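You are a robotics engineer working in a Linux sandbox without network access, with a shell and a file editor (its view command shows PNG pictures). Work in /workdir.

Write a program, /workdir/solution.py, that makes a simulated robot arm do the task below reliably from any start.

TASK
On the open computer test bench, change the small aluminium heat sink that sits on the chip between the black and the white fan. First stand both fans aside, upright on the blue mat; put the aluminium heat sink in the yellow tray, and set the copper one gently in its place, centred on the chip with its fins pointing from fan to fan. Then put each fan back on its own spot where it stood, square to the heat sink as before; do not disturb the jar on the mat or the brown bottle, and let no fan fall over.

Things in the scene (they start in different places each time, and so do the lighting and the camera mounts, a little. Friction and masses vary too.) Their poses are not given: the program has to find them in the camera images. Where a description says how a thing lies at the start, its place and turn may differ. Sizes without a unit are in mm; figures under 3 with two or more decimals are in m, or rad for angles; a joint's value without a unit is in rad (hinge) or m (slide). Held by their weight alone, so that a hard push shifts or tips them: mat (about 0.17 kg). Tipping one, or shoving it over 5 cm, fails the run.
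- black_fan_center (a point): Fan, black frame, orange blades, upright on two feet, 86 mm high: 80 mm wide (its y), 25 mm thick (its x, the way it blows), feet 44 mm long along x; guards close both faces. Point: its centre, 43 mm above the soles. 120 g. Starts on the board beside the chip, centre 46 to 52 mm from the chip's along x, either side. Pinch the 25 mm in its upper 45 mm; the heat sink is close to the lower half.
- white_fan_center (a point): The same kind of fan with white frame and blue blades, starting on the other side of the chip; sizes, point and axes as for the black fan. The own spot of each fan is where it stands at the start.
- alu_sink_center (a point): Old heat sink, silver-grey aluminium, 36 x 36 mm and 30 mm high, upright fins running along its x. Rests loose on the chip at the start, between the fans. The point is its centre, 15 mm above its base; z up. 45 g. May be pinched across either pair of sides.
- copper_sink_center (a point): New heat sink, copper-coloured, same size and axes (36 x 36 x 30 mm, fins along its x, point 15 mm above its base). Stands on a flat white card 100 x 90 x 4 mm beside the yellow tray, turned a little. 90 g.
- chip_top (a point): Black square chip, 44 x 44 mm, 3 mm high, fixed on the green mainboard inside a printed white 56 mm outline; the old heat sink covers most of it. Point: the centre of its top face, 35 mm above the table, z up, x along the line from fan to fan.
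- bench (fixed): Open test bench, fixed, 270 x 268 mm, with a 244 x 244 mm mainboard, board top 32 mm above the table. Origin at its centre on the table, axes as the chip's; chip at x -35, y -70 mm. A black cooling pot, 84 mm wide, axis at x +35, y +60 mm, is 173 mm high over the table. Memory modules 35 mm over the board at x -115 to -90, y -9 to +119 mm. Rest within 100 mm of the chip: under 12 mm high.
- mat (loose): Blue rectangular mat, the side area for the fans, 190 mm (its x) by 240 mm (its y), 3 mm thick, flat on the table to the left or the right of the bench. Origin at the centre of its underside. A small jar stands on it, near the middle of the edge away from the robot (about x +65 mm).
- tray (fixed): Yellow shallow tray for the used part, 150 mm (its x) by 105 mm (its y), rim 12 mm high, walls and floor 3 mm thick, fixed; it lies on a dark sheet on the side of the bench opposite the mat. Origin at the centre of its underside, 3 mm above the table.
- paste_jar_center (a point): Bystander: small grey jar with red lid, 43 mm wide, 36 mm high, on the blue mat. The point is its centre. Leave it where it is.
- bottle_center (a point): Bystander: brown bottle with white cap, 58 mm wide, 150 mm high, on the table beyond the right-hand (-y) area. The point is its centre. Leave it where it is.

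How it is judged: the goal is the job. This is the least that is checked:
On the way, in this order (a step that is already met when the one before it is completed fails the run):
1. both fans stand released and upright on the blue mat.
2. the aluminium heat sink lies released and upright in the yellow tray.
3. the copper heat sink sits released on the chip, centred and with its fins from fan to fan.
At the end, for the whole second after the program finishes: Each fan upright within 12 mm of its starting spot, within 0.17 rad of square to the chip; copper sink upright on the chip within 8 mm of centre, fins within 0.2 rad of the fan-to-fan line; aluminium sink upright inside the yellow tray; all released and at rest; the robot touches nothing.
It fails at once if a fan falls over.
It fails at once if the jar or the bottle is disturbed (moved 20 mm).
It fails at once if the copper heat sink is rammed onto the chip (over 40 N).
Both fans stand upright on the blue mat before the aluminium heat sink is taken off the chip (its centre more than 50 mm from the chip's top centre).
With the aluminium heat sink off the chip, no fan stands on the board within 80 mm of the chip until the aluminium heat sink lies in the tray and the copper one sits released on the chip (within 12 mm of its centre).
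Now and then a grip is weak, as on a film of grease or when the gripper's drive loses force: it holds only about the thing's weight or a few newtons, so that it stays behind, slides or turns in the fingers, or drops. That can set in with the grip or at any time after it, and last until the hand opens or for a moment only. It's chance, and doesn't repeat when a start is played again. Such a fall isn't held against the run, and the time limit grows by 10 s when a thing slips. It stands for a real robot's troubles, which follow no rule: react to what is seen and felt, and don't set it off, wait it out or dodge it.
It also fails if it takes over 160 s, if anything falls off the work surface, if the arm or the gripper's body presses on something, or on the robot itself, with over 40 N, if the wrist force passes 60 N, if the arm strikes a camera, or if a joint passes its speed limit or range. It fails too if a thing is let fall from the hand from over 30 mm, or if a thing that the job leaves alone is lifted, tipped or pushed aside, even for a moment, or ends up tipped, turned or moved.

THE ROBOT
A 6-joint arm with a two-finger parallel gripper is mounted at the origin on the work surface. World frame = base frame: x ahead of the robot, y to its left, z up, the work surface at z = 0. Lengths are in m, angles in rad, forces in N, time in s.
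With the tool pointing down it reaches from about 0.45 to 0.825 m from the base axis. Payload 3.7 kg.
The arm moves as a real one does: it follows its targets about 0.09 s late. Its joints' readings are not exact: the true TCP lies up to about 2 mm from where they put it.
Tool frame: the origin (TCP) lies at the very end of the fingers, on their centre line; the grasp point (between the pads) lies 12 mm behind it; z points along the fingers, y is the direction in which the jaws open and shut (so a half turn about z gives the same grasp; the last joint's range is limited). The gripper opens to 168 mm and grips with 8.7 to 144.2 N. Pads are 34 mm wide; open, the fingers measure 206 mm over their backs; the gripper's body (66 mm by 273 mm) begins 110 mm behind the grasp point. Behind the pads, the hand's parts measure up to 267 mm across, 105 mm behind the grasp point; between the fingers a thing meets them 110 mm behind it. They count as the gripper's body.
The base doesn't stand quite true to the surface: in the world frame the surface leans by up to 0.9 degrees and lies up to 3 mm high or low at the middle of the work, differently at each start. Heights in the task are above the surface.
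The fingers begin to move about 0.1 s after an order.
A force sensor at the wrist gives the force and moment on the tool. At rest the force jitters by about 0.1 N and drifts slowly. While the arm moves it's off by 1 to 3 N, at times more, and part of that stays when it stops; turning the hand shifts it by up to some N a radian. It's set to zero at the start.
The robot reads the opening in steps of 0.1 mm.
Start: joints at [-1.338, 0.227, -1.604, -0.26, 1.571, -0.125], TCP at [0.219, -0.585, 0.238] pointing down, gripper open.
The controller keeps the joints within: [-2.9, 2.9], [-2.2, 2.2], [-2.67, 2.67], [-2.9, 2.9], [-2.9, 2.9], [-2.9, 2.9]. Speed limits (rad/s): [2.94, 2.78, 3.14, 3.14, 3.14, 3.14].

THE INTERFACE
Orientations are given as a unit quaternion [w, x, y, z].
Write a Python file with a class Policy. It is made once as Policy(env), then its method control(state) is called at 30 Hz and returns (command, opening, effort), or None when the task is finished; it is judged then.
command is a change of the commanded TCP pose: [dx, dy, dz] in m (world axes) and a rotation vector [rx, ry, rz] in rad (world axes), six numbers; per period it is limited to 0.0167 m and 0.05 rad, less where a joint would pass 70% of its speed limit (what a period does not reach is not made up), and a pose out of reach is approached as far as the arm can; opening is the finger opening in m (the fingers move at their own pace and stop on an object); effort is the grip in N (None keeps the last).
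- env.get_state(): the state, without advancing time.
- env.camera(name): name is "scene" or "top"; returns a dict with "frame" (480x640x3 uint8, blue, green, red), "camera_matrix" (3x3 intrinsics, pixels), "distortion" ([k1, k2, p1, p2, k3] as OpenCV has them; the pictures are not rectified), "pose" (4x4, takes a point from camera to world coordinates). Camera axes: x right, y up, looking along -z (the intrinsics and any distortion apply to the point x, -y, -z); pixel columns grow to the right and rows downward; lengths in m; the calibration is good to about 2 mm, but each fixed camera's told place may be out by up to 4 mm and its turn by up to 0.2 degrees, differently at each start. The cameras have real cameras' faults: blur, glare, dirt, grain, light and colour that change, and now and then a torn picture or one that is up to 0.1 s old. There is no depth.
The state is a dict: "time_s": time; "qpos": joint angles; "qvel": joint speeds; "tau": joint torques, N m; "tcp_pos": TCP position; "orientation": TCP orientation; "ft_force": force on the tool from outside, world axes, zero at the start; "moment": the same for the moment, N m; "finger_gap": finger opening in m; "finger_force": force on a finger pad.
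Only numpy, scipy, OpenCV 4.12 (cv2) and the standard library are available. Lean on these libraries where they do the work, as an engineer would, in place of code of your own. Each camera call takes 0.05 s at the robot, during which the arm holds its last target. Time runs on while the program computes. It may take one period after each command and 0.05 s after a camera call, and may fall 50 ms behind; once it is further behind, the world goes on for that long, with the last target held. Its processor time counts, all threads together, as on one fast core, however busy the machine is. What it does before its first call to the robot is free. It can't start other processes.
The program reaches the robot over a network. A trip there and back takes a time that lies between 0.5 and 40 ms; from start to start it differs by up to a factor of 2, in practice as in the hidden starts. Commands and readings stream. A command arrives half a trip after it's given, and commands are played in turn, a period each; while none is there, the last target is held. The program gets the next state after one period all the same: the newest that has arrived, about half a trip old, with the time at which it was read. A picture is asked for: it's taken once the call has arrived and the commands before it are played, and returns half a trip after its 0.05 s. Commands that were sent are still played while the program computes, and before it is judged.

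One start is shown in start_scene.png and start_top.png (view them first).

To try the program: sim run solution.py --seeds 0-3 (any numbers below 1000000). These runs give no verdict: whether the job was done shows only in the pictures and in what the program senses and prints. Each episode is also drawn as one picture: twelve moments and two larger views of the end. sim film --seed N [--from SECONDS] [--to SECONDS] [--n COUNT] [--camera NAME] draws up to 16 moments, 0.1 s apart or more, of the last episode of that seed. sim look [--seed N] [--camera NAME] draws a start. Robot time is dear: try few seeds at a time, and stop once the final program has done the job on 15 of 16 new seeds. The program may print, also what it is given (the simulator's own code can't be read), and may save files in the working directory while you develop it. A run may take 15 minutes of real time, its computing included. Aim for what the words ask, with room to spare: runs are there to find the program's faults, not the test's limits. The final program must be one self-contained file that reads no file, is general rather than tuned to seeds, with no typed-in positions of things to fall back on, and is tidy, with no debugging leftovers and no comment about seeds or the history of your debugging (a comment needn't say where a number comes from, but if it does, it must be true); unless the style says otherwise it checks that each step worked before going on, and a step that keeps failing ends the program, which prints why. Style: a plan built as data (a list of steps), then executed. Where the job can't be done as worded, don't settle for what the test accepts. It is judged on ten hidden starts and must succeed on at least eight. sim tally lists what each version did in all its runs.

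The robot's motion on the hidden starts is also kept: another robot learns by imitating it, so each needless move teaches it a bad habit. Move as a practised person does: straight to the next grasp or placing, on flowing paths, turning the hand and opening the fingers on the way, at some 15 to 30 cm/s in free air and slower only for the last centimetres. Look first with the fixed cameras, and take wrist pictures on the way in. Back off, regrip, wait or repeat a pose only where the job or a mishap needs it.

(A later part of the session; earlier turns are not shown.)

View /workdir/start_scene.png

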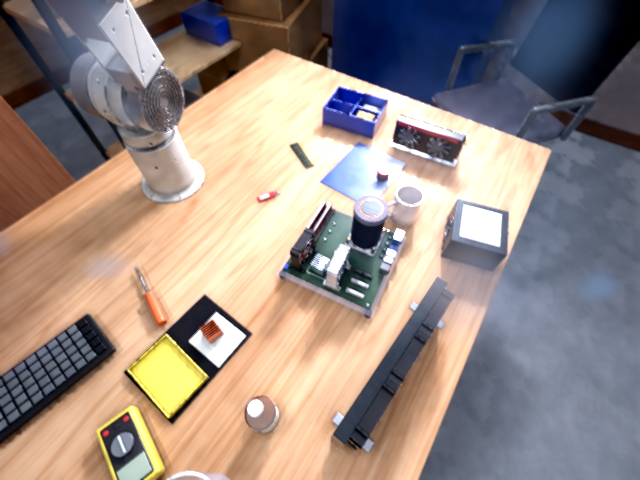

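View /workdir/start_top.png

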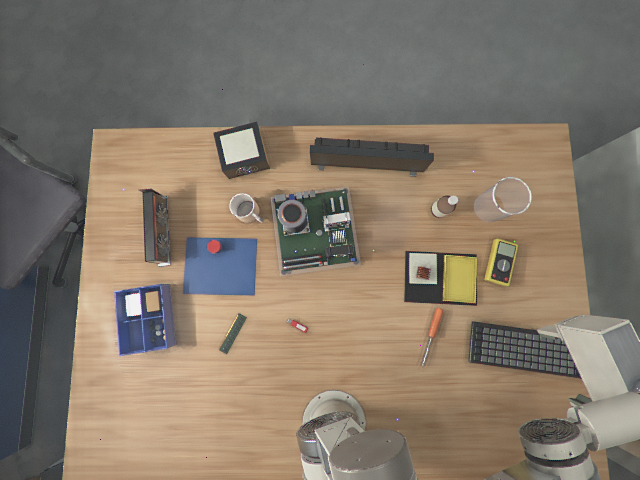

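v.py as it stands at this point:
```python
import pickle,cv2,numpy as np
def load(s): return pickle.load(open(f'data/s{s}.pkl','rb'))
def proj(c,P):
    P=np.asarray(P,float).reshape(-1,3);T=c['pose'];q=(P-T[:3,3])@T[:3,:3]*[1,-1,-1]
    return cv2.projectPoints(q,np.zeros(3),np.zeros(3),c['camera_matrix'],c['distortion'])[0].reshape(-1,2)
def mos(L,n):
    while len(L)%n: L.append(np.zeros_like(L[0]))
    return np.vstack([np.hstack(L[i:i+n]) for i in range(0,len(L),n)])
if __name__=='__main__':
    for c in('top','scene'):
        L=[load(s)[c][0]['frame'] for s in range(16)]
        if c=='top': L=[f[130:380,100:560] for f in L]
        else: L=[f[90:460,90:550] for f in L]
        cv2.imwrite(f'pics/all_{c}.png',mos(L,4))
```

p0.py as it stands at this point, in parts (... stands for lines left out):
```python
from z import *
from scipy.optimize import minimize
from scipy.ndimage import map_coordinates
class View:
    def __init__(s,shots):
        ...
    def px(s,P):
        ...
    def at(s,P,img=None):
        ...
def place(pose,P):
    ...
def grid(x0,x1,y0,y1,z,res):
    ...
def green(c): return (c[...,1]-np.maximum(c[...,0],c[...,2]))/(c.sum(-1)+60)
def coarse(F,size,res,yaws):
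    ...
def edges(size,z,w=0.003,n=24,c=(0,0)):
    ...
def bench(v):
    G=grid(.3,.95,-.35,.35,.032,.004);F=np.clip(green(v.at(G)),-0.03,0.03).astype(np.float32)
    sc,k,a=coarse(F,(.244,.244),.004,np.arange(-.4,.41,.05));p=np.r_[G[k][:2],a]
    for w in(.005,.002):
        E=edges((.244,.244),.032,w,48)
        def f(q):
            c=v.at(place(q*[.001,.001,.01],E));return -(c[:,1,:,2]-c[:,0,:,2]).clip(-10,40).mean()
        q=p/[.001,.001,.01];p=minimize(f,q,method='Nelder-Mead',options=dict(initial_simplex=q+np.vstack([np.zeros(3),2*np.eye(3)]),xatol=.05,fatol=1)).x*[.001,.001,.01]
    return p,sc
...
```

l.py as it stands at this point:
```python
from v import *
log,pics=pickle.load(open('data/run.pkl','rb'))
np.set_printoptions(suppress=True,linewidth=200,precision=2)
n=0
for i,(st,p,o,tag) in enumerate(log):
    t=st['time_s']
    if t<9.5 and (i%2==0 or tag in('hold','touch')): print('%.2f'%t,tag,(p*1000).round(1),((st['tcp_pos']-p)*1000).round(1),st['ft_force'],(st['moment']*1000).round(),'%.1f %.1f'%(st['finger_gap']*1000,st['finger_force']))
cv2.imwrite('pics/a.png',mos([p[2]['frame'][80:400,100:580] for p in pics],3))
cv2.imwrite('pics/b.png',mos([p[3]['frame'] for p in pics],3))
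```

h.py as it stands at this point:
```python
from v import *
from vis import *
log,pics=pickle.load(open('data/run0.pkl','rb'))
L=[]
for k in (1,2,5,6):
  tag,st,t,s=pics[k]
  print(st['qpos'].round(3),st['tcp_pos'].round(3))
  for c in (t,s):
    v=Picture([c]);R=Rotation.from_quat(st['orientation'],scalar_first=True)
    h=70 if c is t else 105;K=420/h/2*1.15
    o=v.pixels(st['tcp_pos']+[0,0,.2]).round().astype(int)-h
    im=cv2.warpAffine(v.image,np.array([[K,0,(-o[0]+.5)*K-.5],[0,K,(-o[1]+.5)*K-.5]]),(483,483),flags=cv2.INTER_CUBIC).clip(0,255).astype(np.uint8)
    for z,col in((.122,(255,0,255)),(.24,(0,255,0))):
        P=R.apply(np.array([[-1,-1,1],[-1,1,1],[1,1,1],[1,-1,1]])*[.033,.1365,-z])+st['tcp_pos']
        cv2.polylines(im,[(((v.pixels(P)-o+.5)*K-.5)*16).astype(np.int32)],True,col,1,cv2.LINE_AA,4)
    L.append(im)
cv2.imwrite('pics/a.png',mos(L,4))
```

```bash
cd /workdir; cat > solution.py <<'E'
"""Change the heat sink on an open test bench.

The overhead camera finds everything once, `make_plan` lists the moves, and
`Policy.execute` carries them out. Each move is checked by feel at once, and by
sight from the next grasp. The hand's outline in those pictures calibrates the
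camera against the arm, and the touch-downs give the lean of the table.

Planar poses are (x, y, yaw). Hand poses are (x, y, z, heading), the heading
being the direction in which the jaws move.
"""
from collections import deque
from dataclasses import dataclass

import cv2
import numpy as np
from scipy.ndimage import maximum_filter
from scipy.optimize import least_squares, minimize
from scipy.spatial.transform import Rotation

cv2.setNumThreads(1)

# Heights above the table, sizes, and places in the bench's frame.
BOARD_Z, CHIP_Z, MAT_Z, TRAY_Z, CARD_Z = 0.032, 0.035, 0.003, 0.006, 0.007
BOARD_SIZE, CHIP_SIZE, MAT_SIZE = (0.244, 0.244), (0.044, 0.044), (0.19, 0.24)
TRAY_SIZE, TRAY_RIM_Z, CARD_SIZE = (0.15, 0.105), 0.015, (0.10, 0.09)
FAN_SIZE, SINK_SIZE, FIN_PITCH = (0.025, 0.080, 0.086), (0.036, 0.036, 0.030), 0.00565
CHIP_ON_BENCH, FAN_FROM_CHIP = (-0.035, -0.070), 0.049
POT_ON_BENCH, POT_RADIUS, POT_Z = (0.035, 0.060), 0.042, 0.173
MEMORY_ON_BENCH, MEMORY_SIZE, MEMORY_Z = (-0.1025, 0.055), (0.025, 0.128), 0.067
CAP_RADIUS, CAP_Z, BEAKER_RADIUS, BEAKER_Z = 0.014, 0.150, 0.056, 0.160
BRIGHT_PARTS = [  # size, height and centre of two slots, two memory modules and the battery
    ((0.048, 0.009), 0.042, (0.074, -0.0697)), ((0.048, 0.009), 0.042, (0.074, -0.0997)),
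    ((0.005, 0.120), 0.067, (-0.0912, 0.054)), ((0.005, 0.120), 0.067, (-0.1112, 0.054)),
    ((0.018, 0.018), 0.036, (-0.012, -0.012))]
WORK_CENTRE, WORK_HALF = (0.58, 0.0), (0.32, 0.64)

# The robot.
PERIOD = 1 / 30
BODY_BOTTOM, BODY_TOP = (0.266, 0.058, 0.122), (0.270, 0.065, 0.264)  # length, width, height over the TCP
BODY_SIZE, FINGER_THICKNESS, PAD_WIDTH = (0.273, 0.066), 0.019, 0.034
WRIST_OFFSET, WRIST_RANGE = 0.078, 2.7
GRIP_FORCE, JAW_ROOM = 15.0, 0.028
TRAVEL_SPEED, LIFT_SPEED, APPROACH_SPEED, TOUCH_SPEED, TURN_SPEED = 0.27, 0.16, 0.12, 0.010, 1.2
TOUCH_FORCE, BUMP_FORCE = 4.5, 10.0
HEADROOM, BLEND = 0.018, 0.028
MAX_TRIES = 4


class Failure(Exception):
    """The job cannot go on."""


class Mishap(Exception):
    """A step has to be looked at again; its thing is within `spread` of where it is believed to be."""

    def __init__(self, step, reason, spread=0.04):
        super().__init__(f"{step}: {reason}")
        self.step, self.spread = step, spread


# ---------------------------------------------------------------- geometry

def wrap(angle, period=np.pi):
    return (angle + period / 2) % period - period / 2


def direction(angle):
    return np.array([np.cos(angle), np.sin(angle)])


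def to_world(pose, points):
    """Points (..., 2 or 3) given in the frame of a planar pose, in world coordinates."""
    out = np.array(points, float)
    c, s = direction(pose[2])
    out[..., :2] = out[..., :2] @ np.array([[c, s], [-s, c]]) + pose[:2]
    return out


def to_local(pose, points):
    out = np.array(points, float)
    c, s = direction(pose[2])
    out[..., :2] = (out[..., :2] - pose[:2]) @ np.array([[c, -s], [s, c]])
    return out


def offset_pose(pose, offset, turn=0.0):
    return np.r_[to_world(pose, offset), pose[2] + turn]


def outside_by(pose, size, points):
    """Signed distance of points from a rectangle."""
    beyond = np.abs(to_local(pose, points)[..., :2]) - np.array(size[:2]) / 2
    return np.linalg.norm(beyond.clip(0), axis=-1) + beyond.max(-1).clip(None, 0)


def corners(length, width, z):
    return np.array([[-1, -1, 2], [1, -1, 2], [1, 1, 2], [-1, 1, 2]]) * [length, width, z] / 2


def plane_grid(centre, half, z, step):
    xs, ys = (c + step * np.arange(-round(h / step), round(h / step) + 1) for c, h in zip(centre, half))
    x, y = np.meshgrid(xs, ys, indexing="ij")
    return np.stack([x, y, np.full_like(x, z)], -1)


def rim(size, z, centre=(0, 0), width=0.002, count=16):
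    """Point pairs just inside and outside a level rectangle, indexed (side, in/out, count, xyz)."""
    points = np.full((4, 2, count, 3), z)
    for side, (axis, sign) in enumerate([(0, -1), (0, 1), (1, -1), (1, 1)]):
        points[side, :, :, 1 - axis] = np.linspace(-0.45, 0.45, count) * size[1 - axis]
        points[side, :, :, axis] = sign * (size[axis] / 2 + np.array([[-width], [width]]))
    points[..., :2] += centre
    return points


def hidden_by_arm(eye, hand, points, margin, body=True):
    """Whether the arm, taken as a chain of balls, comes between the eye and each point."""
    base_turn = np.arctan2(hand[1], hand[0]) - np.arcsin(WRIST_OFFSET / np.hypot(*hand[:2]))
    arm = [(0, 0, z, 0.040) for z in (0.30, 0.35, 0.40, 0.44)]
    arm += [(-x, 0, 0.38, 0.048) for x in (0.05, 0.09, 0.13, 0.17)]
    arm += [(-x, -0.05, 0.42, 0.10) for x in (0.25, 0.33, 0.41)]
    balls = to_world(np.r_[hand[:2], base_turn], arm)
    if body:
        box = [(x, 0, z, 0.040) for x in np.linspace(-0.11, 0.11, 6) for z in (0.15, 0.20, 0.24)]
        fingers = [(x, 0, z, 0.025) for x in (-0.035, 0.035) for z in (0.02, 0.06, 0.10)]
        balls = np.vstack([balls, to_world(hand[[0, 1, 3]], box + fingers)])
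    rays = np.reshape(points, (-1, 1, 3)) - eye
    centres = balls[:, :3] + [0, 0, hand[2]] - eye
    misses = np.linalg.norm(np.cross(rays, centres), axis=-1) / np.linalg.norm(rays, axis=-1)
    return (misses < balls[:, 3] + margin).any(-1)


# ---------------------------------------------------------------- seeing

class Picture:
    """The median of a few frames of one camera, addressed by world points."""

    def __init__(self, shots):
        frames = np.array([shot["frame"] for shot in shots])
        self.image = np.float32(frames.sum(0, np.float32) - frames.min(0) - frames.max(0)) / (len(shots) - 2)
        self.matrix, self.distortion = shots[0]["camera_matrix"], shots[0]["distortion"]
        self.eye = shots[0]["pose"][:3, 3]
        self.axes = shots[0]["pose"][:3, :3] * [1, -1, -1]

    def pixels(self, points):
        q = (points - self.eye) @ self.axes
        x, y = q[..., 0] / q[..., 2], q[..., 1] / q[..., 2]
        k1, k2, p1, p2, k3 = self.distortion
        r = x * x + y * y
        radial = 1 + r * (k1 + r * (k2 + r * k3))
        u = x * radial + 2 * p1 * x * y + p2 * (r + 2 * x * x)
        v = y * radial + 2 * p2 * x * y + p1 * (r + 2 * y * y)
        return np.stack([u, v], -1) * self.matrix.diagonal()[:2] + self.matrix[:2, 2]

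    def on_plane(self, pixels, z):
        q = cv2.undistortPoints(np.float64(pixels).reshape(-1, 1, 2), self.matrix, self.distortion)
        rays = np.c_[q[:, 0], np.ones(len(q))] @ self.axes.T
        return self.eye + rays * (z - self.eye[2]) / rays[:, 2:]

    def slide(self, points, z):
        """Points moved along their lines of sight to the height z."""
        return self.eye + (points - self.eye) * (z - self.eye[2]) / (points[..., 2:] - self.eye[2])

    def colours(self, points):
        where = np.float32(self.pixels(points)).reshape(-1, points.shape[-2], 2)
        found = cv2.remap(self.image, where, None, cv2.INTER_LINEAR, borderMode=cv2.BORDER_REPLICATE)
        return found.reshape(points.shape)

    def silhouette(self, vertices, z, count):
        """Points round a convex body's outline on the plane z, with outward normals and side lengths."""
        hull = cv2.convexHull(np.float32(self.slide(vertices, z)[:, :2]))[:, 0]
        hull = np.c_[hull, np.full(len(hull), z)]
        sides = np.roll(hull, -1, 0) - hull
        lengths = np.linalg.norm(sides, axis=1) + 1e-9
        normals = sides[:, [1, 0, 2]] * [1, -1, 0] / lengths[:, None]
        return hull[:, None] + sides[:, None] * np.linspace(0.06, 0.94, count)[:, None], normals, lengths


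def tint(colours, weights):
    """A weighted sum of blue, green and red that changes little with the light."""
    return colours @ np.float32(weights) / (colours.sum(-1) + 60)


def vivid(colours):
    """Colours with their hue stressed, so that shadows count for less."""
    grey = colours.mean(-1, keepdims=True)
    return grey + 3.5 * (colours - grey)


def change(picture, before, points):
    """How much the colour at each point differs between two pictures, exposure allowed for."""
    gain = np.median(picture.image[::12, ::12] / (before.image[::12, ::12] + 1), axis=(0, 1))
    return np.linalg.norm(vivid(picture.colours(points) - gain * before.colours(points)), axis=-1)


def climb(score, pose, step, turn):
    """The pose near the given one at which the score peaks."""
    scale = np.array([step, step, turn])
    options = dict(initial_simplex=np.vstack([np.zeros(3), np.eye(3)]), xatol=0.1, fatol=np.inf, maxfev=120)
    return pose + scale * minimize(lambda d: -score(pose + d * scale), np.zeros(3),
                                   method="Nelder-Mead", options=options).x


def stand_out(feature, inside, around):
    return cv2.filter2D(np.float32(feature), -1, np.float32(inside / inside.sum() - around / around.sum()))


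def scan(grid, feature, size, yaws, margin=0.012, count=1):
    """Poses and contrasts of the rectangles in which the feature stands out most."""
    reach = np.hypot(*size[:2]) / 2 + margin
    cells = plane_grid((0, 0), (reach, reach), 0, grid[1, 0, 0] - grid[0, 0, 0])
    beyond = (outside_by((0, 0, yaw), size, cells) for yaw in yaws)
    responses = np.array([stand_out(feature, b < 0, (b >= 0) & (b < margin)) for b in beyond])
    best = responses.max(0)
    peaks = sorted(zip(*np.nonzero(best == maximum_filter(best, 7))), key=lambda peak: -best[peak])
    return [(np.r_[grid[i, j, :2], yaws[responses[:, i, j].argmax()]], best[i, j]) for i, j in peaks[:count]]


def find_sheet(picture, name, size, z, feature):
    """Pose of a flat rectangle of one colour."""
    grid = plane_grid(WORK_CENTRE, WORK_HALF, z, 0.006)
    (pose, contrast), = scan(grid, feature(picture.colours(grid)), size, np.arange(-0.3, 0.31, 0.1))
    if contrast < 0.03:
        raise Failure(f"the {name} is not to be seen")
    points = rim(size, z, width=0.004)

    def score(p):
        values = feature(picture.colours(to_world(p, points)))
        return (values[:, 0] - values[:, 1]).mean()
    return climb(score, pose, 0.004, 0.05)


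def find_bench(picture):
    """Pose of the green board, sharpened on its edges and its bright parts."""
    grid = plane_grid(WORK_CENTRE, WORK_HALF, BOARD_Z, 0.006)
    colours = picture.colours(grid)
    green = tint(colours, (0, 1, -1)).clip(-0.03, 0.03) - (tint(colours, (1, 0, -1)) - 0.04).clip(0, 0.06)
    (rough, _), = scan(grid, green, BOARD_SIZE, np.arange(-0.4, 0.41, 0.08), 0.02)

    def scorer(width):
        points = np.concatenate([rim(*part, width=width) for part in BRIGHT_PARTS]
                                + [rim(BOARD_SIZE, BOARD_Z, width=width)[:, ::-1]])

        def score(pose):
            grey = picture.colours(to_world(pose, points)).mean(-1)
            return np.tanh((grey[:, 0] - grey[:, 1]) / 80).mean()
        return score
    coarse, fine = scorer(0.004), scorer(0.002)
    starts = [rough + [dx, 0, turn] for dx in (-0.01, 0, 0.01) for turn in (-0.06, 0.06)]
    pose = climb(fine, max((climb(coarse, p, 0.004, 0.02) for p in starts), key=coarse), 0.002, 0.01)
    if fine(pose) < 0.25:
        raise Failure("the bench is not to be seen")
    return pose


def find_round_top(picture, radius, z, hollow):
    """(x, y, radius) of the clearest bright disc or ring at the height z beyond the right-hand area."""
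    grid = plane_grid((0.72, -0.42), (0.12, 0.22), z, 0.002)
    beyond = np.linalg.norm(plane_grid((0, 0), (radius + 0.01,) * 2, 0, 0.002), axis=-1) - radius
    inside = np.abs(beyond) < 0.002 if hollow else beyond < -0.002
    around = (np.abs(beyond) > 0.003) & (np.abs(beyond) < 0.008) & ~inside
    response = stand_out(picture.colours(grid)[..., 0], inside, around)
    return np.r_[grid.reshape(-1, 3)[response.argmax(), :2], radius]


def find_copper(picture, tray):
    """Rough pose of the reddest patch on the white card beside the tray."""
    grid = plane_grid(tray[:2], (0.12, 0.22), CARD_Z, 0.004)
    (card, _), = scan(grid, picture.colours(grid)[..., 0], CARD_SIZE, tray[2] + np.arange(-0.2, 0.21, 0.1))
    grid = plane_grid(card[:2], (0.07, 0.07), CARD_Z + SINK_SIZE[2], 0.002)
    on_card = outside_by(card, CARD_SIZE, picture.slide(grid, CARD_Z)) < 0
    (copper, _), = scan(grid, tint(picture.colours(grid), (-1, 0, 1)) * on_card, SINK_SIZE, [0.0], 0.006)
    return card, copper


def fit_fan(picture, guess, floor, reach=0.006, turn=0.06):
    """Pose of an upright fan near the guess, from the edges of its top, and whether they are clear."""
    def scores(poses, width):
        x, y, z = np.moveaxis(rim(FAN_SIZE, floor + FAN_SIZE[2], width=width, count=8), -1, 0)
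        px, py, yaw = np.reshape(poses, (-1, 3)).T[..., None, None, None]
        c, s = np.cos(yaw), np.sin(yaw)
        points = np.stack([px + c * x - s * y, py + s * x + c * y, z + 0 * px], -1)
        sides = vivid(picture.colours(points.reshape(-1, 64, 3)).reshape(points.shape).mean(3))
        steps = np.linalg.norm(sides[:, :, 0] - sides[:, :, 1], axis=-1)
        uneven = np.linalg.norm(sides[:, :, 0] - sides[:, :, 0].mean(1, keepdims=True), axis=-1)
        return np.sqrt(steps).mean(1) - 0.5 * np.sqrt(uneven.mean(1))
    places = to_world(guess, plane_grid((0, 0), (reach, reach), 0, 0.002)).reshape(-1, 3)
    poses = np.concatenate([places + [0, 0, guess[2] + t] for t in (-turn, 0, turn)])
    pose = climb(lambda p: scores(p, 0.002)[0], poses[scores(poses, 0.003).argmax()], 0.001, 0.02)
    return pose, scores(pose, 0.002)[0] / 2.8


def fin_strength(picture, centre, top, yaws):
    """How strongly the raw pixels of a sink's top repeat at the fins' pitch, for each direction of the fins."""
    middle = picture.pixels(np.r_[centre, top]).round().astype(int)
    pixels = (np.mgrid[-8:9, -8:9].reshape(2, -1).T + middle).clip(0, np.array(picture.image.shape[1::-1]) - 1)
    offsets = picture.on_plane(pixels, top)[:, :2] - centre
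    weight = ((0.019 - np.linalg.norm(offsets, axis=1)) / 0.006).clip(1e-9, 1)
    grey = picture.image[pixels[:, 1], pixels[:, 0]].mean(-1)
    ripple = (grey - np.average(grey, weights=weight)) * weight / weight.sum()
    return np.abs(ripple @ np.exp(2j * np.pi * offsets @ direction(yaws + np.pi / 2) / FIN_PITCH))


def fit_sink(picture, guess, floor):
    """Pose of an upright sink near the guess, its yaw along the fins, and how clear the fins are."""
    top = floor + SINK_SIZE[2]
    box = np.vstack([corners(*SINK_SIZE[:2], z) for z in (floor, top)])
    patch = plane_grid((0, 0), (0.032, 0.032), top, 0.002)
    radius = np.linalg.norm(patch[..., :2], axis=-1)
    colours = vivid(picture.colours(to_world(guess, patch)))
    contrast = colours[radius < 0.013].mean(0) - np.median(colours[radius > 0.026], axis=0)

    def score(pose):
        points, normals, lengths = picture.silhouette(to_world(pose, box), top, 10)
        inner, outer = vivid(picture.colours(np.stack([points + w * normals[:, None] for w in (-0.003, 0.003)])))
        return np.average(((inner - outer) @ contrast).mean(-1), weights=lengths)
    pose = np.array(guess)
    yaws = np.arange(-np.pi / 2, np.pi / 2, 0.02)
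    for step in (0.004, 0.0015):
        pose[2] = yaws[fin_strength(picture, pose[:2], top, yaws).argmax()]
        pose = climb(score, pose, step, 0.05)
    strength = fin_strength(picture, pose[:2], top, yaws)
    along_side = np.abs(wrap(yaws - pose[2], np.pi / 2)) < 0.25
    best = (strength * along_side).argmax()
    return np.r_[pose[:2], yaws[best]], strength[best] / max(1.5, 2.5 * np.median(strength))


# ---------------------------------------------------------------- the scene

@dataclass(eq=False)
class Thing:
    name: str
    size: tuple
    grip_depth: float          # how far the fingertips reach below its top
    pose: np.ndarray           # as the camera sees it; see Scene.shift
    floor: float
    colour: np.ndarray = None

    @property
    def top(self):
        return self.floor + self.size[2]

    def fit(self, picture, guess, floor, **search):
        """Its pose near the guess, and a rating that exceeds 1 when it is clearly there, upright."""
        if self.size == FAN_SIZE:
            return fit_fan(picture, guess, floor, **search)
        return fit_sink(picture, guess, floor)

    def top_colour(self, picture, pose, floor):
        patch = plane_grid((0, 0), np.array(self.size[:2]) / 3, floor + self.size[2], 0.002)
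        return picture.colours(to_world(pose, patch)).mean((0, 1))


class Scene:
    """Where things are, and how the camera and the table stand to the arm."""

    def __init__(self, picture):
        self.first = picture
        self.bench = find_bench(picture)
        self.chip = offset_pose(self.bench, CHIP_ON_BENCH)
        self.mat = find_sheet(picture, "mat", MAT_SIZE, MAT_Z, lambda c: tint(c, (1, 0, -1)).clip(-0.05, 0.08))
        self.tray = find_sheet(picture, "tray", TRAY_SIZE, TRAY_RIM_Z, lambda c: tint(c, (-1, 2, -1)))
        self.card, copper = find_copper(picture, self.tray)
        self.pot = to_world(self.bench, POT_ON_BENCH)
        self.towers = np.array([np.r_[self.pot, POT_RADIUS],
                                find_round_top(picture, CAP_RADIUS, CAP_Z, hollow=False),
                                find_round_top(picture, BEAKER_RADIUS, BEAKER_Z, hollow=True)])
        self.fans = [Thing(name, FAN_SIZE, 0.036, offset_pose(self.chip, (side * FAN_FROM_CHIP, 0)), BOARD_Z)
                     for name, side in (("near fan", -1), ("far fan", 1))]
        self.alu = Thing("aluminium sink", SINK_SIZE, 0.020, self.chip, CHIP_Z)
        self.copper = Thing("copper sink", SINK_SIZE, 0.020, copper, CARD_Z)
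        self.things = self.fans + [self.alu, self.copper]
        for thing in self.things:
            thing.pose, rating = thing.fit(picture, thing.pose, thing.floor)
            if rating < 0.5:
                raise Failure(f"the {thing.name} is not to be seen")
            thing.colour = thing.top_colour(picture, thing.pose, thing.floor)
        self.starts = {thing: thing.pose for thing in self.things}
        self.camera_error, self.sightings = np.zeros(3), np.zeros((0, 5))
        self.lean, self.lean_variance = np.zeros(2), np.eye(2) * 0.008 ** 2

    def table_z(self, place):
        return self.lean @ (place[:2] - self.chip[:2])

    def shift(self, pose, z):
        """What to add to a pose seen at the height z to have it in the arm's coordinates."""
        eye = self.first.eye
        slant = (pose[:2] - eye[:2]) / (eye[2] - z)
        return np.r_[self.camera_error[:2] + (self.camera_error[2] - self.table_z(pose)) * slant, 0]

    def calibrate(self, picture, hand):
        """Refine the camera's position from where the hand's outline shows."""
        pose, z = hand[[0, 1, 3]], hand[2] + BODY_TOP[2]
        box = to_world(pose, np.vstack([corners(*BODY_BOTTOM), corners(*BODY_TOP)]) + [0, 0, hand[2]])
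        points, normals, lengths = picture.silhouette(box, z, 24)
        across = np.arange(-0.014, 0.0141, 0.0005)
        rows = []
        for side, normal, length in zip(points, normals, lengths):
            for piece in np.split(side, 8 if length > 0.1 else 2):
                if length < 0.04 or hidden_by_arm(picture.eye, hand, piece, 0.008, body=False).any():
                    continue
                samples = piece[:, None] + across[:, None] * normal
                profile = np.tanh(change(picture, self.first, samples) / 90).mean(0)
                fall = profile[:-8] - profile[8:]
                if fall.max() > 0.25:
                    slant = (piece.mean(0) - picture.eye)[:2] @ normal[:2] / (picture.eye[2] - z)
                    rows.append([*-normal[:2], -slant, 1, across[4 + fall.argmax()]])
        self.sightings = np.vstack([self.sightings] + rows)
        design, seen = self.sightings[:, :4], self.sightings[:, 4]
        expected = np.array([0.003, 0.003, 0.002, 0.0005])   # the last unknown is the outline's swelling by blur
        self.camera_error = least_squares(lambda e: np.r_[(design @ e - seen) / 0.001, e / expected], np.zeros(4),
                                          loss="soft_l1", x_scale=expected).x[:3]

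    def height_doubt(self, start, end):
        span = end[:2] - start[:2]
        return np.sqrt(span @ self.lean_variance @ span + 0.0008 ** 2)

    def learn_lean(self, start, end, surprise):
        """Take in that the table at `end` was `surprise` higher, against `start`, than expected."""
        span = end[:2] - start[:2]
        gain = self.lean_variance @ span / self.height_doubt(start, end) ** 2
        self.lean = self.lean + gain * surprise
        self.lean_variance = self.lean_variance - np.outer(gain, span @ self.lean_variance)

    def floor_at(self, place):
        for pose, size, z in ((self.chip, CHIP_SIZE, CHIP_Z), (self.bench, BOARD_SIZE, BOARD_Z),
                              (self.mat, MAT_SIZE, MAT_Z), (self.tray, TRAY_SIZE, TRAY_Z),
                              (self.card, CARD_SIZE, CARD_Z)):
            if outside_by(pose, size, place[:2]) < 0:
                return z
        return 0.0

    def search(self, picture, thing, spread):
        """Find a thing that may have moved by `spread`: the likeliest of the patches that have changed."""
        grid = plane_grid(thing.pose[:2], (spread + 0.05,) * 2, thing.top, 0.003)
        changed = np.tanh(change(picture, self.first, grid) / 60)
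        changed[outside_by(self.starts[thing], thing.size, grid) < 0.002] = 1
        for other in self.things:
            if other is not thing:
                changed[outside_by(other.pose, other.size, picture.slide(grid, other.top)) < 0.003] = 0

        def likeness(colours):
            return 1 / (1 + (np.linalg.norm(vivid(colours - thing.colour), axis=-1) / (40 + thing.colour.mean() / 2)) ** 2)
        alike = likeness(cv2.blur(picture.colours(grid), (3, 3)))
        found = []
        for guess, contrast in scan(grid, changed * alike, thing.size, np.arange(0, np.pi, 0.13), 0.009, 4):
            floor = self.floor_at(guess)
            guess[:2] = picture.slide(np.r_[guess[:2], thing.top], floor + thing.size[2])[:2]
            pose, rating = thing.fit(picture, guess, floor)
            if rating > 1:
                found.append((min(rating, 2) * contrast * likeness(thing.top_colour(picture, pose, floor)), pose, floor))
        if found:
            _, thing.pose, thing.floor = max(found, key=lambda f: f[0])
        return bool(found)

    def body_room(self, pose):
        """Room between the tall things and the hand's body when it reaches down at this pose."""
        return (outside_by(pose, BODY_SIZE, self.towers[:, :2]) - self.towers[:, 2]).min()

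    def way_round_pot(self, start, end, radius=POT_RADIUS + 0.072):
        """The corner, if one is needed, that keeps a path on the robot's side of the cooling pot."""
        offsets = [self.pot - point for point in (start, end)]
        bearings = sorted((np.arctan2(o[1], o[0]), np.arccos(min(1, radius / np.linalg.norm(o)))) for o in offsets)
        first, last = bearings[0][0] + bearings[0][1], bearings[1][0] - bearings[1][1]
        if last - first < 0.05:
            return []
        return [self.pot - direction((first + last) / 2) * radius / np.cos((last - first) / 2)]

    def highest_along(self, track, footprint, ignore):
        """Height of the tallest thing under a footprint swept along planar poses."""
        blocks = [(offset_pose(self.bench, MEMORY_ON_BENCH), MEMORY_SIZE, MEMORY_Z), (self.bench, BOARD_SIZE, 0.044)]
        blocks += [(thing.pose, thing.size, thing.top) for thing in self.things if thing not in ignore]
        outline = rim(footprint, 0.0, width=0, count=5).reshape(-1, 3)
        swept = np.vstack([to_world(pose, outline) for pose in track])
        return max([0.040] + [z for pose, size, z in blocks if outside_by(pose, size, swept).min() < 0.014])


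# ---------------------------------------------------------------- the plan

@dataclass(eq=False)
class Step:
    """Pick up a thing and stand it at a pose."""
    thing: Thing
    where: str
    pose: np.ndarray
    floor: float
    tolerance: tuple           # distance and turn within which the step counts as done
    tries: int = 0
    origin: tuple = None       # the pose and floor it was first taken from

    def __str__(self):
        return f"{self.thing.name} to {self.where}"

    def met_by(self, pose):
        return (np.linalg.norm(pose[:2] - self.pose[:2]) < self.tolerance[0]
                and abs(wrap(pose[2] - self.pose[2])) < self.tolerance[1])

    def reverse(self):
        return Step(self.thing, "where it came from", *self.origin, (0.015, 0.3))


def make_plan(scene):
    # The first fan goes to the mat's outer spot and comes back last, so neither passes over the other.
    side = np.sign(scene.mat[1] - scene.bench[1])
    spots = [offset_pose(scene.mat, (-0.025, y * side)) for y in (0.055, -0.055)]
    leads_away = side < 0 and to_local(scene.chip, spots[0][:2])[0] > 0
    fans = scene.fans[::-1] if leads_away else scene.fans
    homes = [np.r_[fan.pose[:2], scene.chip[2]] for fan in fans]

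    # In the tray, the hand stays as square and central as the tall things allow.
    options = [offset_pose(scene.tray, (x, 0), turn) for turn in (0, -0.25, 0.25, -0.5, 0.5) for x in (0, -0.015)]
    tray_spot = max(options, key=lambda pose: min(scene.body_room(pose), 0.025))

    plan = [Step(fan, "the mat", spot, MAT_Z, (0.020, 0.3)) for fan, spot in zip(fans, spots)]
    plan.append(Step(scene.alu, "the tray", tray_spot, TRAY_Z, (0.022, np.pi)))

    # At the chip the hand clears the pot only with its jaws along the fins. If the copper sink
    # cannot be reached that way as it stands, it is first taken across the fins and turned.
    if scene.body_room(scene.copper.pose) < 0.010:
        options = [offset_pose(scene.copper.pose, (0, 0), turn) for turn in (-0.6, 0.6, -0.8, 0.8, -1.0, 1.0)]
        turned = max(options, key=lambda p: min(scene.body_room(p), scene.body_room(p + [0, 0, np.pi / 2]), 0.025))
        plan.append(Step(scene.copper, "a turn at which it can be reached", turned, CARD_Z, (0.010, 0.2)))
    plan.append(Step(scene.copper, "the chip", scene.chip, CHIP_Z, (0.0045, 0.1)))
    plan += [Step(fan, "its own spot", home, BOARD_Z, (0.007, 0.09)) for fan, home in zip(fans[::-1], homes[::-1])]
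    return plan


# ---------------------------------------------------------------- moving

class Arm:
    """Turns hand poses into smooth commands. Methods that take time are generators of commands."""

    SMOOTHING = np.convolve(np.ones(10), np.ones(5)) / 50

    def __init__(self, state):
        self.state = state
        self.rotation = Rotation.from_quat(state["orientation"], scalar_first=True)
        self.opening = state["finger_gap"]
        self.target = self.read(0.0)
        self.goals = deque([self.target] * len(self.SMOOTHING), len(self.SMOOTHING))
        self.loads = deque([0.0] * 24, 24)

    def read(self, near):
        jaws = Rotation.from_quat(self.state["orientation"], scalar_first=True).apply([0, 1, 0])
        return np.r_[self.state["tcp_pos"], near + wrap(np.arctan2(jaws[1], jaws[0]) - near, 2 * np.pi)]

    @property
    def pose(self):
        return self.read(self.target[3])

    @property
    def push(self):
        """The upward force on the hand that has set in just now."""
        return self.state["ft_force"][2] - np.median(self.loads)

    def heading_for(self, place, yaw):
        """The heading along `yaw` that is quickest to turn to within the last joint's range."""
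        centre = np.arctan2(place[1], place[0]) - np.arcsin(WRIST_OFFSET / np.hypot(*place[:2])) + np.pi / 2
        options = [h for h in yaw + np.pi * np.arange(-3, 4) if abs(h - centre) < WRIST_RANGE]
        return min(options, key=lambda h: abs(h - self.target[3]))

    def tick(self, goal):
        self.goals.append(goal)
        self.loads.append(self.state["ft_force"][2])
        target = self.SMOOTHING @ np.array(self.goals)
        c, s = direction(target[3])
        rotation = Rotation.from_matrix([[-s, c, 0], [c, s, 0], [0, 0, -1]])
        command = np.r_[target[:3] - self.target[:3], (rotation * self.rotation.inv()).as_rotvec()]
        self.target, self.rotation = target, rotation
        yield command, self.opening, GRIP_FORCE

    def wait(self, seconds, until=lambda: False):
        for _ in range(round(seconds / PERIOD)):
            if until():
                return True
            yield from self.tick(self.goals[-1])
        return until()

    def settle(self, until=lambda: False):
        return (yield from self.wait((len(self.SMOOTHING) - 1) * PERIOD, until))

    def freeze(self, rise=0.0):
        """Drop the rest of the motion and hold the present target, raised a little."""
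        self.goals.extend([self.target + [0, 0, min(rise, 0.015), 0]] * len(self.SMOOTHING))

    def follow(self, legs, until=lambda: False):
        """Run through (pose, speed) legs with the corners rounded; True if `until` cut it short."""
        poses = np.array([self.goals[-1]] + [pose for pose, _ in legs])
        moves = np.diff(poses, axis=0)
        spans = np.maximum(np.linalg.norm(moves[:, :3], axis=1) / [speed for _, speed in legs],
                           np.abs(moves[:, 3]) / TURN_SPEED)
        times = np.r_[0, np.cumsum(spans + 1e-9)]
        for time in np.arange(PERIOD, times[-1] + PERIOD, PERIOD):
            if until():
                return True
            yield from self.tick(np.array([np.interp(time, times, values) for values in poses.T]))
        return (yield from self.settle(until))


class Policy:
    def __init__(self, env):
        self.env = env
        self.arm = self.scene = None
        self.unseen = []           # steps done by feel and not yet confirmed by sight
        self.clear_z = 0.0         # the height at which the fingers are clear of what they last held
        self.program = self.run()

    def control(self, state):
        if self.arm is None:
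            self.arm = Arm(state)
        self.arm.state = state
        return next(self.program, None)

    def look(self, frames=3):
        return Picture([self.env.camera("top") for _ in range(frames)])

    def run(self):
        try:
            self.scene = Scene(self.look(5))
            yield from self.execute(make_plan(self.scene))
            print("Done: the heat sink is changed and both fans are back.")
        except Failure as failure:
            print(f"Stopped: {failure}")

    def execute(self, plan):
        todo, done = deque(plan), []
        while todo or self.unseen:
            try:
                if todo:
                    yield from self.move_thing(todo[0])
                    done.append(todo.popleft())
                else:
                    yield from self.withdraw(self.unseen[-1].thing, 0.03)
                    self.confirm(self.look(), every=True)
            except Mishap as mishap:
                print(f"{self.arm.state['time_s']:.1f} s, {mishap}")
                step = mishap.step
                step.tries += 1
                yield from self.find_again(step.thing, mishap.spread)
                if step.met_by(step.thing.pose):
                    if step not in done:
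                        done.append(todo.popleft())
                elif step.tries >= MAX_TRIES:
                    raise Failure(f"{mishap} (try {step.tries})")
                elif step in done:
                    # Steps taken since are undone and redone, which keeps the job's order.
                    later = done[done.index(step) + 1:]
                    del done[done.index(step):]
                    todo = deque([s.reverse() for s in later[::-1]] + [step] + later + list(todo))

    def move_thing(self, step):
        step.origin = step.origin or (step.thing.pose, step.thing.floor)
        grip = yield from self.pick(step)
        yield from self.place(step, grip)

    def route(self, end, above, thing, held):
        """Legs up from the present pose and across to `above` over the end pose, clear of all on the way."""
        start = self.arm.goals[-1]
        track = np.array([start[:2], *self.scene.way_round_pot(start[:2], end[:2]), end[:2]])
        run = np.r_[0, np.cumsum(np.linalg.norm(np.diff(track, axis=0), axis=1) + 1e-9)]
        share = run / run[-1]
        headings = start[3] + share * (end[3] - start[3])
        swept = np.array([np.interp(np.linspace(0, 1, 30), share, v) for v in (*track.T, headings)]).T
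        if held:
            footprint = (thing.size[0] + 2 * FINGER_THICKNESS, thing.size[1])
            hang = thing.size[2] - thing.grip_depth
        else:
            footprint, hang = (self.arm.opening + 2 * FINGER_THICKNESS, PAD_WIDTH), 0.0
        cruise = max(self.scene.highest_along(swept, footprint, [thing]) + hang + HEADROOM, POT_Z - 0.1)
        ends = max(cruise, self.clear_z + BLEND, start[2]), max(cruise, above + BLEND)
        poses = np.c_[track, np.interp(share, (0, 1), ends), headings]
        return [(poses[0], LIFT_SPEED)] + [(pose, TRAVEL_SPEED) for pose in poses[1:]]

    def pick(self, step):
        """Grasp the step's thing; return its planar pose in the hand and how far its base is below the TCP."""
        arm, scene, thing = self.arm, self.scene, step.thing
        self.unseen = [s for s in self.unseen if s.thing is not thing]
        pose = thing.pose + scene.shift(thing.pose, thing.top)
        if thing.size == SINK_SIZE and scene.body_room(pose) < 0.010:
            pose = max(pose, pose + [0, 0, np.pi / 2], key=scene.body_room)
        top = thing.top + scene.table_z(pose)
        grasp = np.r_[pose[:2], top - thing.grip_depth, arm.heading_for(pose, pose[2])]
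        arm.opening = thing.size[0] + JAW_ROOM
        legs = self.route(grasp, top + 0.006, thing, held=False)
        legs += [(np.r_[grasp[:2], top, grasp[3]], LIFT_SPEED), (grasp, APPROACH_SPEED)]
        bumped = yield from arm.follow(legs, lambda: arm.push > 1.5 * BUMP_FORCE)
        self.clear_z = top + 0.006
        if bumped:
            arm.freeze(arm.pose[2] - arm.target[2])
            raise Mishap(step, "the fingers met something on the way")

        arm.opening = 0.0
        yield from arm.wait(0.17)
        picture = self.look()
        yield from arm.wait(PERIOD)
        scene.calibrate(picture, arm.pose)
        try:
            self.confirm(picture)
            gripped = yield from arm.wait(0.6, lambda: arm.state["finger_force"] > 0.7 * GRIP_FORCE)
            if not gripped or abs(arm.state["finger_gap"] - thing.size[0]) > 0.003:
                raise Mishap(step, "no firm grip")
        except Mishap:
            yield from self.release(thing)
            raise
        hand = arm.pose
        pose = thing.pose + scene.shift(thing.pose, thing.top)
        sideways = to_local(hand[[0, 1, 3]], pose[:2])[1]
        turn = np.pi / 2 * round((pose[2] - hand[3]) / (np.pi / 2))
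        thing.pose = offset_pose(hand[[0, 1, 3]], (0, sideways), turn) - scene.shift(thing.pose, thing.top)
        return sideways, turn, hand[2] - thing.floor

    def place(self, step, grip):
        """Carry the held thing to the step's pose, lower it until it is felt to stand, and let go."""
        arm, scene, thing = self.arm, self.scene, step.thing
        sideways, turn, base_drop = grip
        start = arm.pose
        top = step.floor + thing.size[2]
        pose = step.pose + scene.shift(step.pose, top)
        heading = arm.heading_for(pose, pose[2] - turn)
        landing = np.r_[to_world(np.r_[pose[:2], heading], (0, -sideways)),
                        step.floor + base_drop + scene.table_z(pose) - scene.table_z(start), heading]
        doubt = 0.0025 + 2 * scene.height_doubt(start, landing)
        hover = landing + [0, 0, doubt, 0]

        def lost():
            return arm.state["finger_gap"] < thing.size[0] - 0.005

        def slow():
            return arm.pose[2] < hover[2] + 0.003 and np.linalg.norm(arm.pose[:2] - hover[:2]) < 0.005

        def stopped():
            return lost() or arm.push > (TOUCH_FORCE if slow() else BUMP_FORCE) and arrived()

        def arrived():
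            return np.linalg.norm(arm.pose[:2] - hover[:2]) < 0.008 and arm.goals[-1][2] < arm.goals[-2][2] + 1e-9

        # The hand first rises by the depth of its grip, so that a thing that stays behind is not dragged over.
        lowest = landing - [0, 0, doubt + 0.002, 0]
        legs = self.route(landing, landing[2] + (0.034 if step.floor == BOARD_Z else 0.016), thing, held=True)
        legs += [(hover + [0, 0, 0.015, 0], LIFT_SPEED), (hover, APPROACH_SPEED), (lowest, TOUCH_SPEED)]
        touched = yield from arm.follow(legs, stopped)
        if touched and not lost() and not slow():
            arm.freeze(arm.pose[2] - arm.target[2])
            yield from arm.wait(0.2)
            touched = yield from arm.follow([(lowest, 2 * TOUCH_SPEED)], lambda: lost() or arm.push > TOUCH_FORCE)
        hand = arm.pose
        if lost():
            moved = np.linalg.norm(hand[:2] - start[:2])
            if moved > 0.01:
                thing.pose, thing.floor = hand[[0, 1, 3]], scene.floor_at(hand)
            arm.opening = thing.size[0] + JAW_ROOM
            yield from arm.settle()
            raise Mishap(step, "it slipped from the fingers", 0.04 + min(moved, 0.10))

        arm.freeze(0.001)
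        thing.pose = offset_pose(hand[[0, 1, 3]], (0, sideways), turn) - scene.shift(step.pose, top)
        thing.floor = step.floor
        self.clear_z = max(hand[2] + thing.grip_depth, top + scene.table_z(pose)) + 0.006
        yield from self.release(thing)
        if not touched or abs(hand[2] - landing[2]) > doubt + 0.001:
            raise Mishap(step, "it did not touch down at the expected height")
        scene.learn_lean(start, landing, hand[2] - landing[2])
        self.unseen.append(step)

    def release(self, thing):
        self.arm.opening = thing.size[0] + JAW_ROOM
        if not (yield from self.arm.wait(1.5, lambda: self.arm.state["finger_gap"] > thing.size[0] + 0.003)):
            raise Failure("the fingers do not open")

    def confirm(self, picture, every=False):
        """Check by sight the steps whose things the arm does not hide."""
        for step in list(self.unseen):
            thing = step.thing
            top = to_world(thing.pose, corners(*thing.size[:2], thing.top))
            if not every and hidden_by_arm(picture.eye, self.arm.pose, top, 0.005).any():
                continue
            self.unseen.remove(step)
            pose, rating = thing.fit(picture, thing.pose, thing.floor)
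            if rating < 1 or not step.met_by(pose):
                raise Mishap(step, "it is not seen where it should stand")

    def withdraw(self, thing, spread):
        """Lift the hand off and take it sideways just far enough for the camera to see the thing."""
        here = self.arm.goals[-1]
        area = plane_grid(thing.pose[:2], (spread + 0.02,) * 2, thing.top, 0.02)
        height = max(here[2], self.clear_z + BLEND, 0.15)
        for distance in np.arange(0.08, 0.6, 0.02):
            options = [np.r_[np.clip(here[0], 0.46, 0.56), here[1] + side * distance, height, 0] for side in (-1, 1)]
            options = [o for o in options if abs(o[1]) < 0.5 and np.linalg.norm(o[:2] - self.scene.pot) > 0.125]
            for aside in options:
                aside[3] = self.arm.heading_for(aside, self.scene.chip[2])
                if not hidden_by_arm(self.scene.first.eye, aside, area, 0.005).any():
                    yield from self.arm.follow(self.route(aside, height - BLEND, None, held=False))
                    yield from self.arm.wait(0.2)
                    self.clear_z = 0.0
                    return
        raise Failure(f"there is no clear view of the {thing.name}")

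    def find_again(self, thing, spread):
        for reach in (spread, spread + 0.08):
            yield from self.withdraw(thing, reach)
            if self.scene.search(self.look(5), thing, reach):
                return
        raise Failure(f"the {thing.name} is not found standing upright")
E
cat > hook.py <<'E'

import pickle as _p, os as _os
_P=Policy
_fit=Thing.fit
def _f(self,picture,guess,floor,**k):
    r=_fit(self,picture,guess,floor,**k)
    if VERB: print('  fit',self.name,'d',(to_local(guess,r[0][:2])*1000).round(1),'dyaw %.2f rating %.1f'%(wrap(r[0][2]-guess[2]),r[1]))
    return r
Thing.fit=_f
VERB=False
_ll=Scene.learn_lean
def _l(self,a,b,s):
    print('  touch %.1f cam'%(s*1000),(self.camera_error*1000).round(1),len(self.sightings)); _ll(self,a,b,s)
Scene.learn_lean=_l
class Policy(_P):
    def __init__(s,env):
        super().__init__(env); s.log=[]; s.pics=[]; s.tag=''
    def look(s,frames=3):
        shots=[s.env.camera('top') for _ in range(frames)]
        s.pics.append((s.tag,s.env.get_state(),shots)); return Picture(shots)
    def pick(s,step):
        global VERB; VERB=True
        s.tag='pick '+str(step); return (yield from super().pick(step))
    def place(s,step,grip):
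        s.tag='place '+str(step); return (yield from super().place(step,grip))
    def control(s,st):
        c=super().control(st)
        s.log.append((st,s.arm.target.copy(),s.arm.opening,s.tag))
        if c is None:
            n='/workdir/runs/%.5f.pkl'%s.pics[0][2][0]['pose'][0,3]; print('  dump',n)
            _p.dump((s.log,s.pics),open(n,'wb'))
        return c
E
mkdir -p runs
cat > t3.py <<'E'
from v import load,mos
from solution import *
import time,sys
L=[]
def box(im,v,o,po,sz,z,k):
    cv2.polylines(im,[(((v.pixels(to_world(po,corners(sz[0],sz[1],z)))-o+.5)*k-.5)*16).astype(np.int32)],True,(255,0,255),1,cv2.LINE_AA,4)
def crop(v,P,h,k):
    o=v.pixels(P).round().astype(int)-h
    return cv2.resize(v.image[o[1]:o[1]+2*h,o[0]:o[0]+2*h],None,fx=k,fy=k,interpolation=cv2.INTER_CUBIC).clip(0,255).astype(np.uint8),o
if __name__=='__main__':
  for s in range(16):
    t=time.process_time();v=Picture(load(s)['top']);S=Scene(v);P=make_plan(S);t=time.process_time()-t
    print(s,'%.2f'%t,len(P),[round(x.fit(v,x.pose,x.floor)[1],1).item() for x in S.things],(to_local(S.chip,S.alu.pose[:2])*1000).round(1),round(S.alu.pose[2]-S.chip[2],2),S.copper.pose.round(3),'room',round(S.body_room(S.copper.pose),3),round(S.body_room(P[2].pose),3),round(P[2].pose[2]-S.tray[2],2),round(S.body_room(S.chip),3))
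    im,o=crop(v,np.r_[S.chip[:2],.1],30,4)
    for x in S.things[:3]: box(im,v,o,x.pose,x.size,x.top,4)
    L.append(im);x=S.copper;im,o=crop(v,np.r_[x.pose[:2],.03],15,8);box(im,v,o,x.pose,x.size,x.top,8);box(im,v,o,x.pose,(.05,0),x.top,8);L.append(im)
  cv2.imwrite('pics/b.png',mos(L,8))
  import pickle
  log,pics=pickle.load(open('data/run0.pkl','rb'))
  S=Scene(Picture([pics[0][2]]*3))
  for k in (1,3,5,2,4,6):
    a=Arm(pics[k][1]);t=time.process_time();S.calibrate(Picture([pics[k][2]]*3),a.pose);print(S.camera_error*1000,len(S.sightings),time.process_time()-t)
  print((S.sightings*[1,1,1,1,1000]).round(2))
E
python3 t3.py
```

View /workdir/pics/b.png

```text
0 0.25 6 [3.200000047683716, 1.7000000476837158, 10.1, 4.6] [2.7 2.4] -0.09 [ 0.423  0.32  -0.211] room 0.232 0.164 0.0 0.055
1 0.56 6 [3.200000047683716, 1.7999999523162842, 1.9, 3.8] [3.8 2.2] -0.05 [ 0.443 -0.293  0.509] room 0.108 0.102 0.0 0.055
2 0.57 6 [2.799999952316284, 1.600000023841858, 6.2, 7.8] [-1.5  1.7] -0.08 [ 0.494 -0.273 -0.171] room 0.045 0.059 0.0 0.055
3 0.57 6 [1.2999999523162842, 3.0999999046325684, 8.3, 5.2] [ 0.9 -3.3] -0.02 [ 0.551  0.443 -0.131] room 0.213 0.08 0.0 0.055
4 0.54 7 [1.5, 3.299999952316284, 7.7, 4.8] [2.4 0.9] -0.05 [ 0.568 -0.26   0.289] room -0.0 0.078 0.0 0.055
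5 0.53 6 [4.300000190734863, 1.399999976158142, 6.8, 3.3] [-1.1 -0.3] 0.15 [0.526 0.424 0.009] room 0.193 0.065 0.0 0.055
6 0.57 6 [3.700000047683716, 1.7999999523162842, 9.4, 3.7] [ 1.4 -1.8] 0.03 [ 0.459 -0.292  1.029] room 0.201 0.148 0.0 0.055
7 0.58 6 [1.7999999523162842, 3.4000000953674316, 5.7, 6.4] [ 3.5 -2.2] 0.06 [ 0.518 -0.407 -0.151] room 0.033 0.034 0.5 0.055
8 0.56 6 [1.7000000476837158, 3.200000047683716, 7.8, 4.7] [0.2 2.9] -0.07 [0.519 0.385 0.069] room 0.255 0.132 0.0 0.055
9 0.60 6 [3.4000000953674316, 1.7999999523162842, 9.2, 4.4] [-2.3 -0.9] -0.08 [0.558 0.375 0.129] room 0.26 0.139 0.0 0.055
10 0.57 6 [1.600000023841858, 3.799999952316284, 8.9, 3.0] [-0.6  1.9] -0.05 [0.395 0.413 0.689] room 0.362 0.19 0.0 0.055
11 0.59 6 [1.7000000476837158, 3.200000047683716, 5.3, 6.9] [2.9 1.2] -0.02 [ 0.519 -0.347 -0.291] room 0.031 0.053 0.0 0.055
12 0.56 6 [4.099999904632568, 1.5, 6.1, 4.6] [3.4 3.4] 0.0 [ 0.561  0.416 -0.271] room 0.183 0.095 0.0 0.055
13 0.57 6 [2.9000000953674316, 1.600000023841858, 4.8, 4.7] [2.9 1.6] 0.06 [ 0.497 -0.262  0.089] room 0.05 0.053 0.0 0.055
14 0.58 6 [1.5, 3.9000000953674316, 9.0, 5.7] [0.  0.5] -0.11 [0.5   0.244 1.429] room 0.115 0.22 0.0 0.055
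15 0.60 6 [1.5, 3.700000047683716, 6.2, 4.0] [-0.   2.6] 0.04 [ 0.471  0.426 -0.011] room 0.29 0.149 0.0 0.055
[-1.6444806  -1.17375624 -0.37026891] 5 0.04821064399999919
[-1.89792751 -1.0788825  -0.68169358] 10 0.03255743500000108
[-1.12962382 -1.2522274  -0.63120271] 15 0.030453616999999156
[-1.76282513 -1.37722725  0.94106509] 24 0.03242928199999895
[-2.07376971 -1.23189495  0.27139885] 34 0.03147386599999891
[-2.15143496 -1.03595014  0.85357391] 40 0.031046477000000294
[[-0.02 -1.    0.07  1.    4.5 ]
 [-0.02 -1.    0.07  1.    3.  ]
 [ 0.02  1.   -0.15  1.    2.  ]
 [-1.    0.02 -0.21  1.    3.5 ]
 [-1.    0.02 -0.21  1.    3.5 ]
 [-0.21 -0.98  0.03  1.    3.  ]
 [-0.21 -0.98  0.03  1.    3.5 ]
 [-0.09 -1.    0.06  1.    2.5 ]
 [-1.    0.09 -0.32  1.    4.  ]
 [-1.    0.09 -0.32  1.    4.  ]
 [-0.08 -1.    0.06  1.    6.  ]
 [-0.08 -1.    0.06  1.    6.  ]
 [ 0.08  1.   -0.13  1.    1.  ]
 [-1.    0.08 -0.26  1.    3.  ]
 [-1.    0.08 -0.26  1.    2.  ]
 [-1.   -0.02 -0.19  1.    4.  ]
 [-1.   -0.02 -0.19  1.    4.  ]
 [-0.88 -0.47  0.02  1.    4.  ]
 [-0.88 -0.47  0.02  1.    5.  ]
 [ 0.02 -1.    0.38  1.    0.  ]
 [ 0.02 -1.    0.38  1.    4.5 ]
 [ 0.02 -1.    0.38  1.    5.  ]
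 [-0.02  1.   -0.5   1.    0.  ]
 [-0.02  1.   -0.5   1.    0.  ]
 [-1.   -0.02 -0.19  1.    4.  ]
 [-1.   -0.02 -0.19  1.    4.  ]
 [-0.8  -0.6   0.03  1.    4.  ]
 [-0.8  -0.6   0.03  1.    5.  ]
 [ 0.02 -1.    0.27  1.    2.  ]
 [ 0.02 -1.    0.27  1.    2.  ]
 [ 0.02 -1.    0.27  1.    2.5 ]
 [ 0.02 -1.    0.27  1.    3.  ]
 [-0.02  1.   -0.38  1.    0.5 ]
 [-0.02  1.   -0.38  1.    1.  ]
 [-1.   -0.03 -0.22  1.    4.5 ]
 [-1.   -0.03 -0.22  1.    2.  ]
 [ 0.03 -1.   -0.27  1.    2.  ]
 [-0.03  1.    0.18  1.    1.5 ]
 [-0.03  1.    0.18  1.    1.  ]
 [-0.03  1.    0.18  1.    0.5 ]]
```

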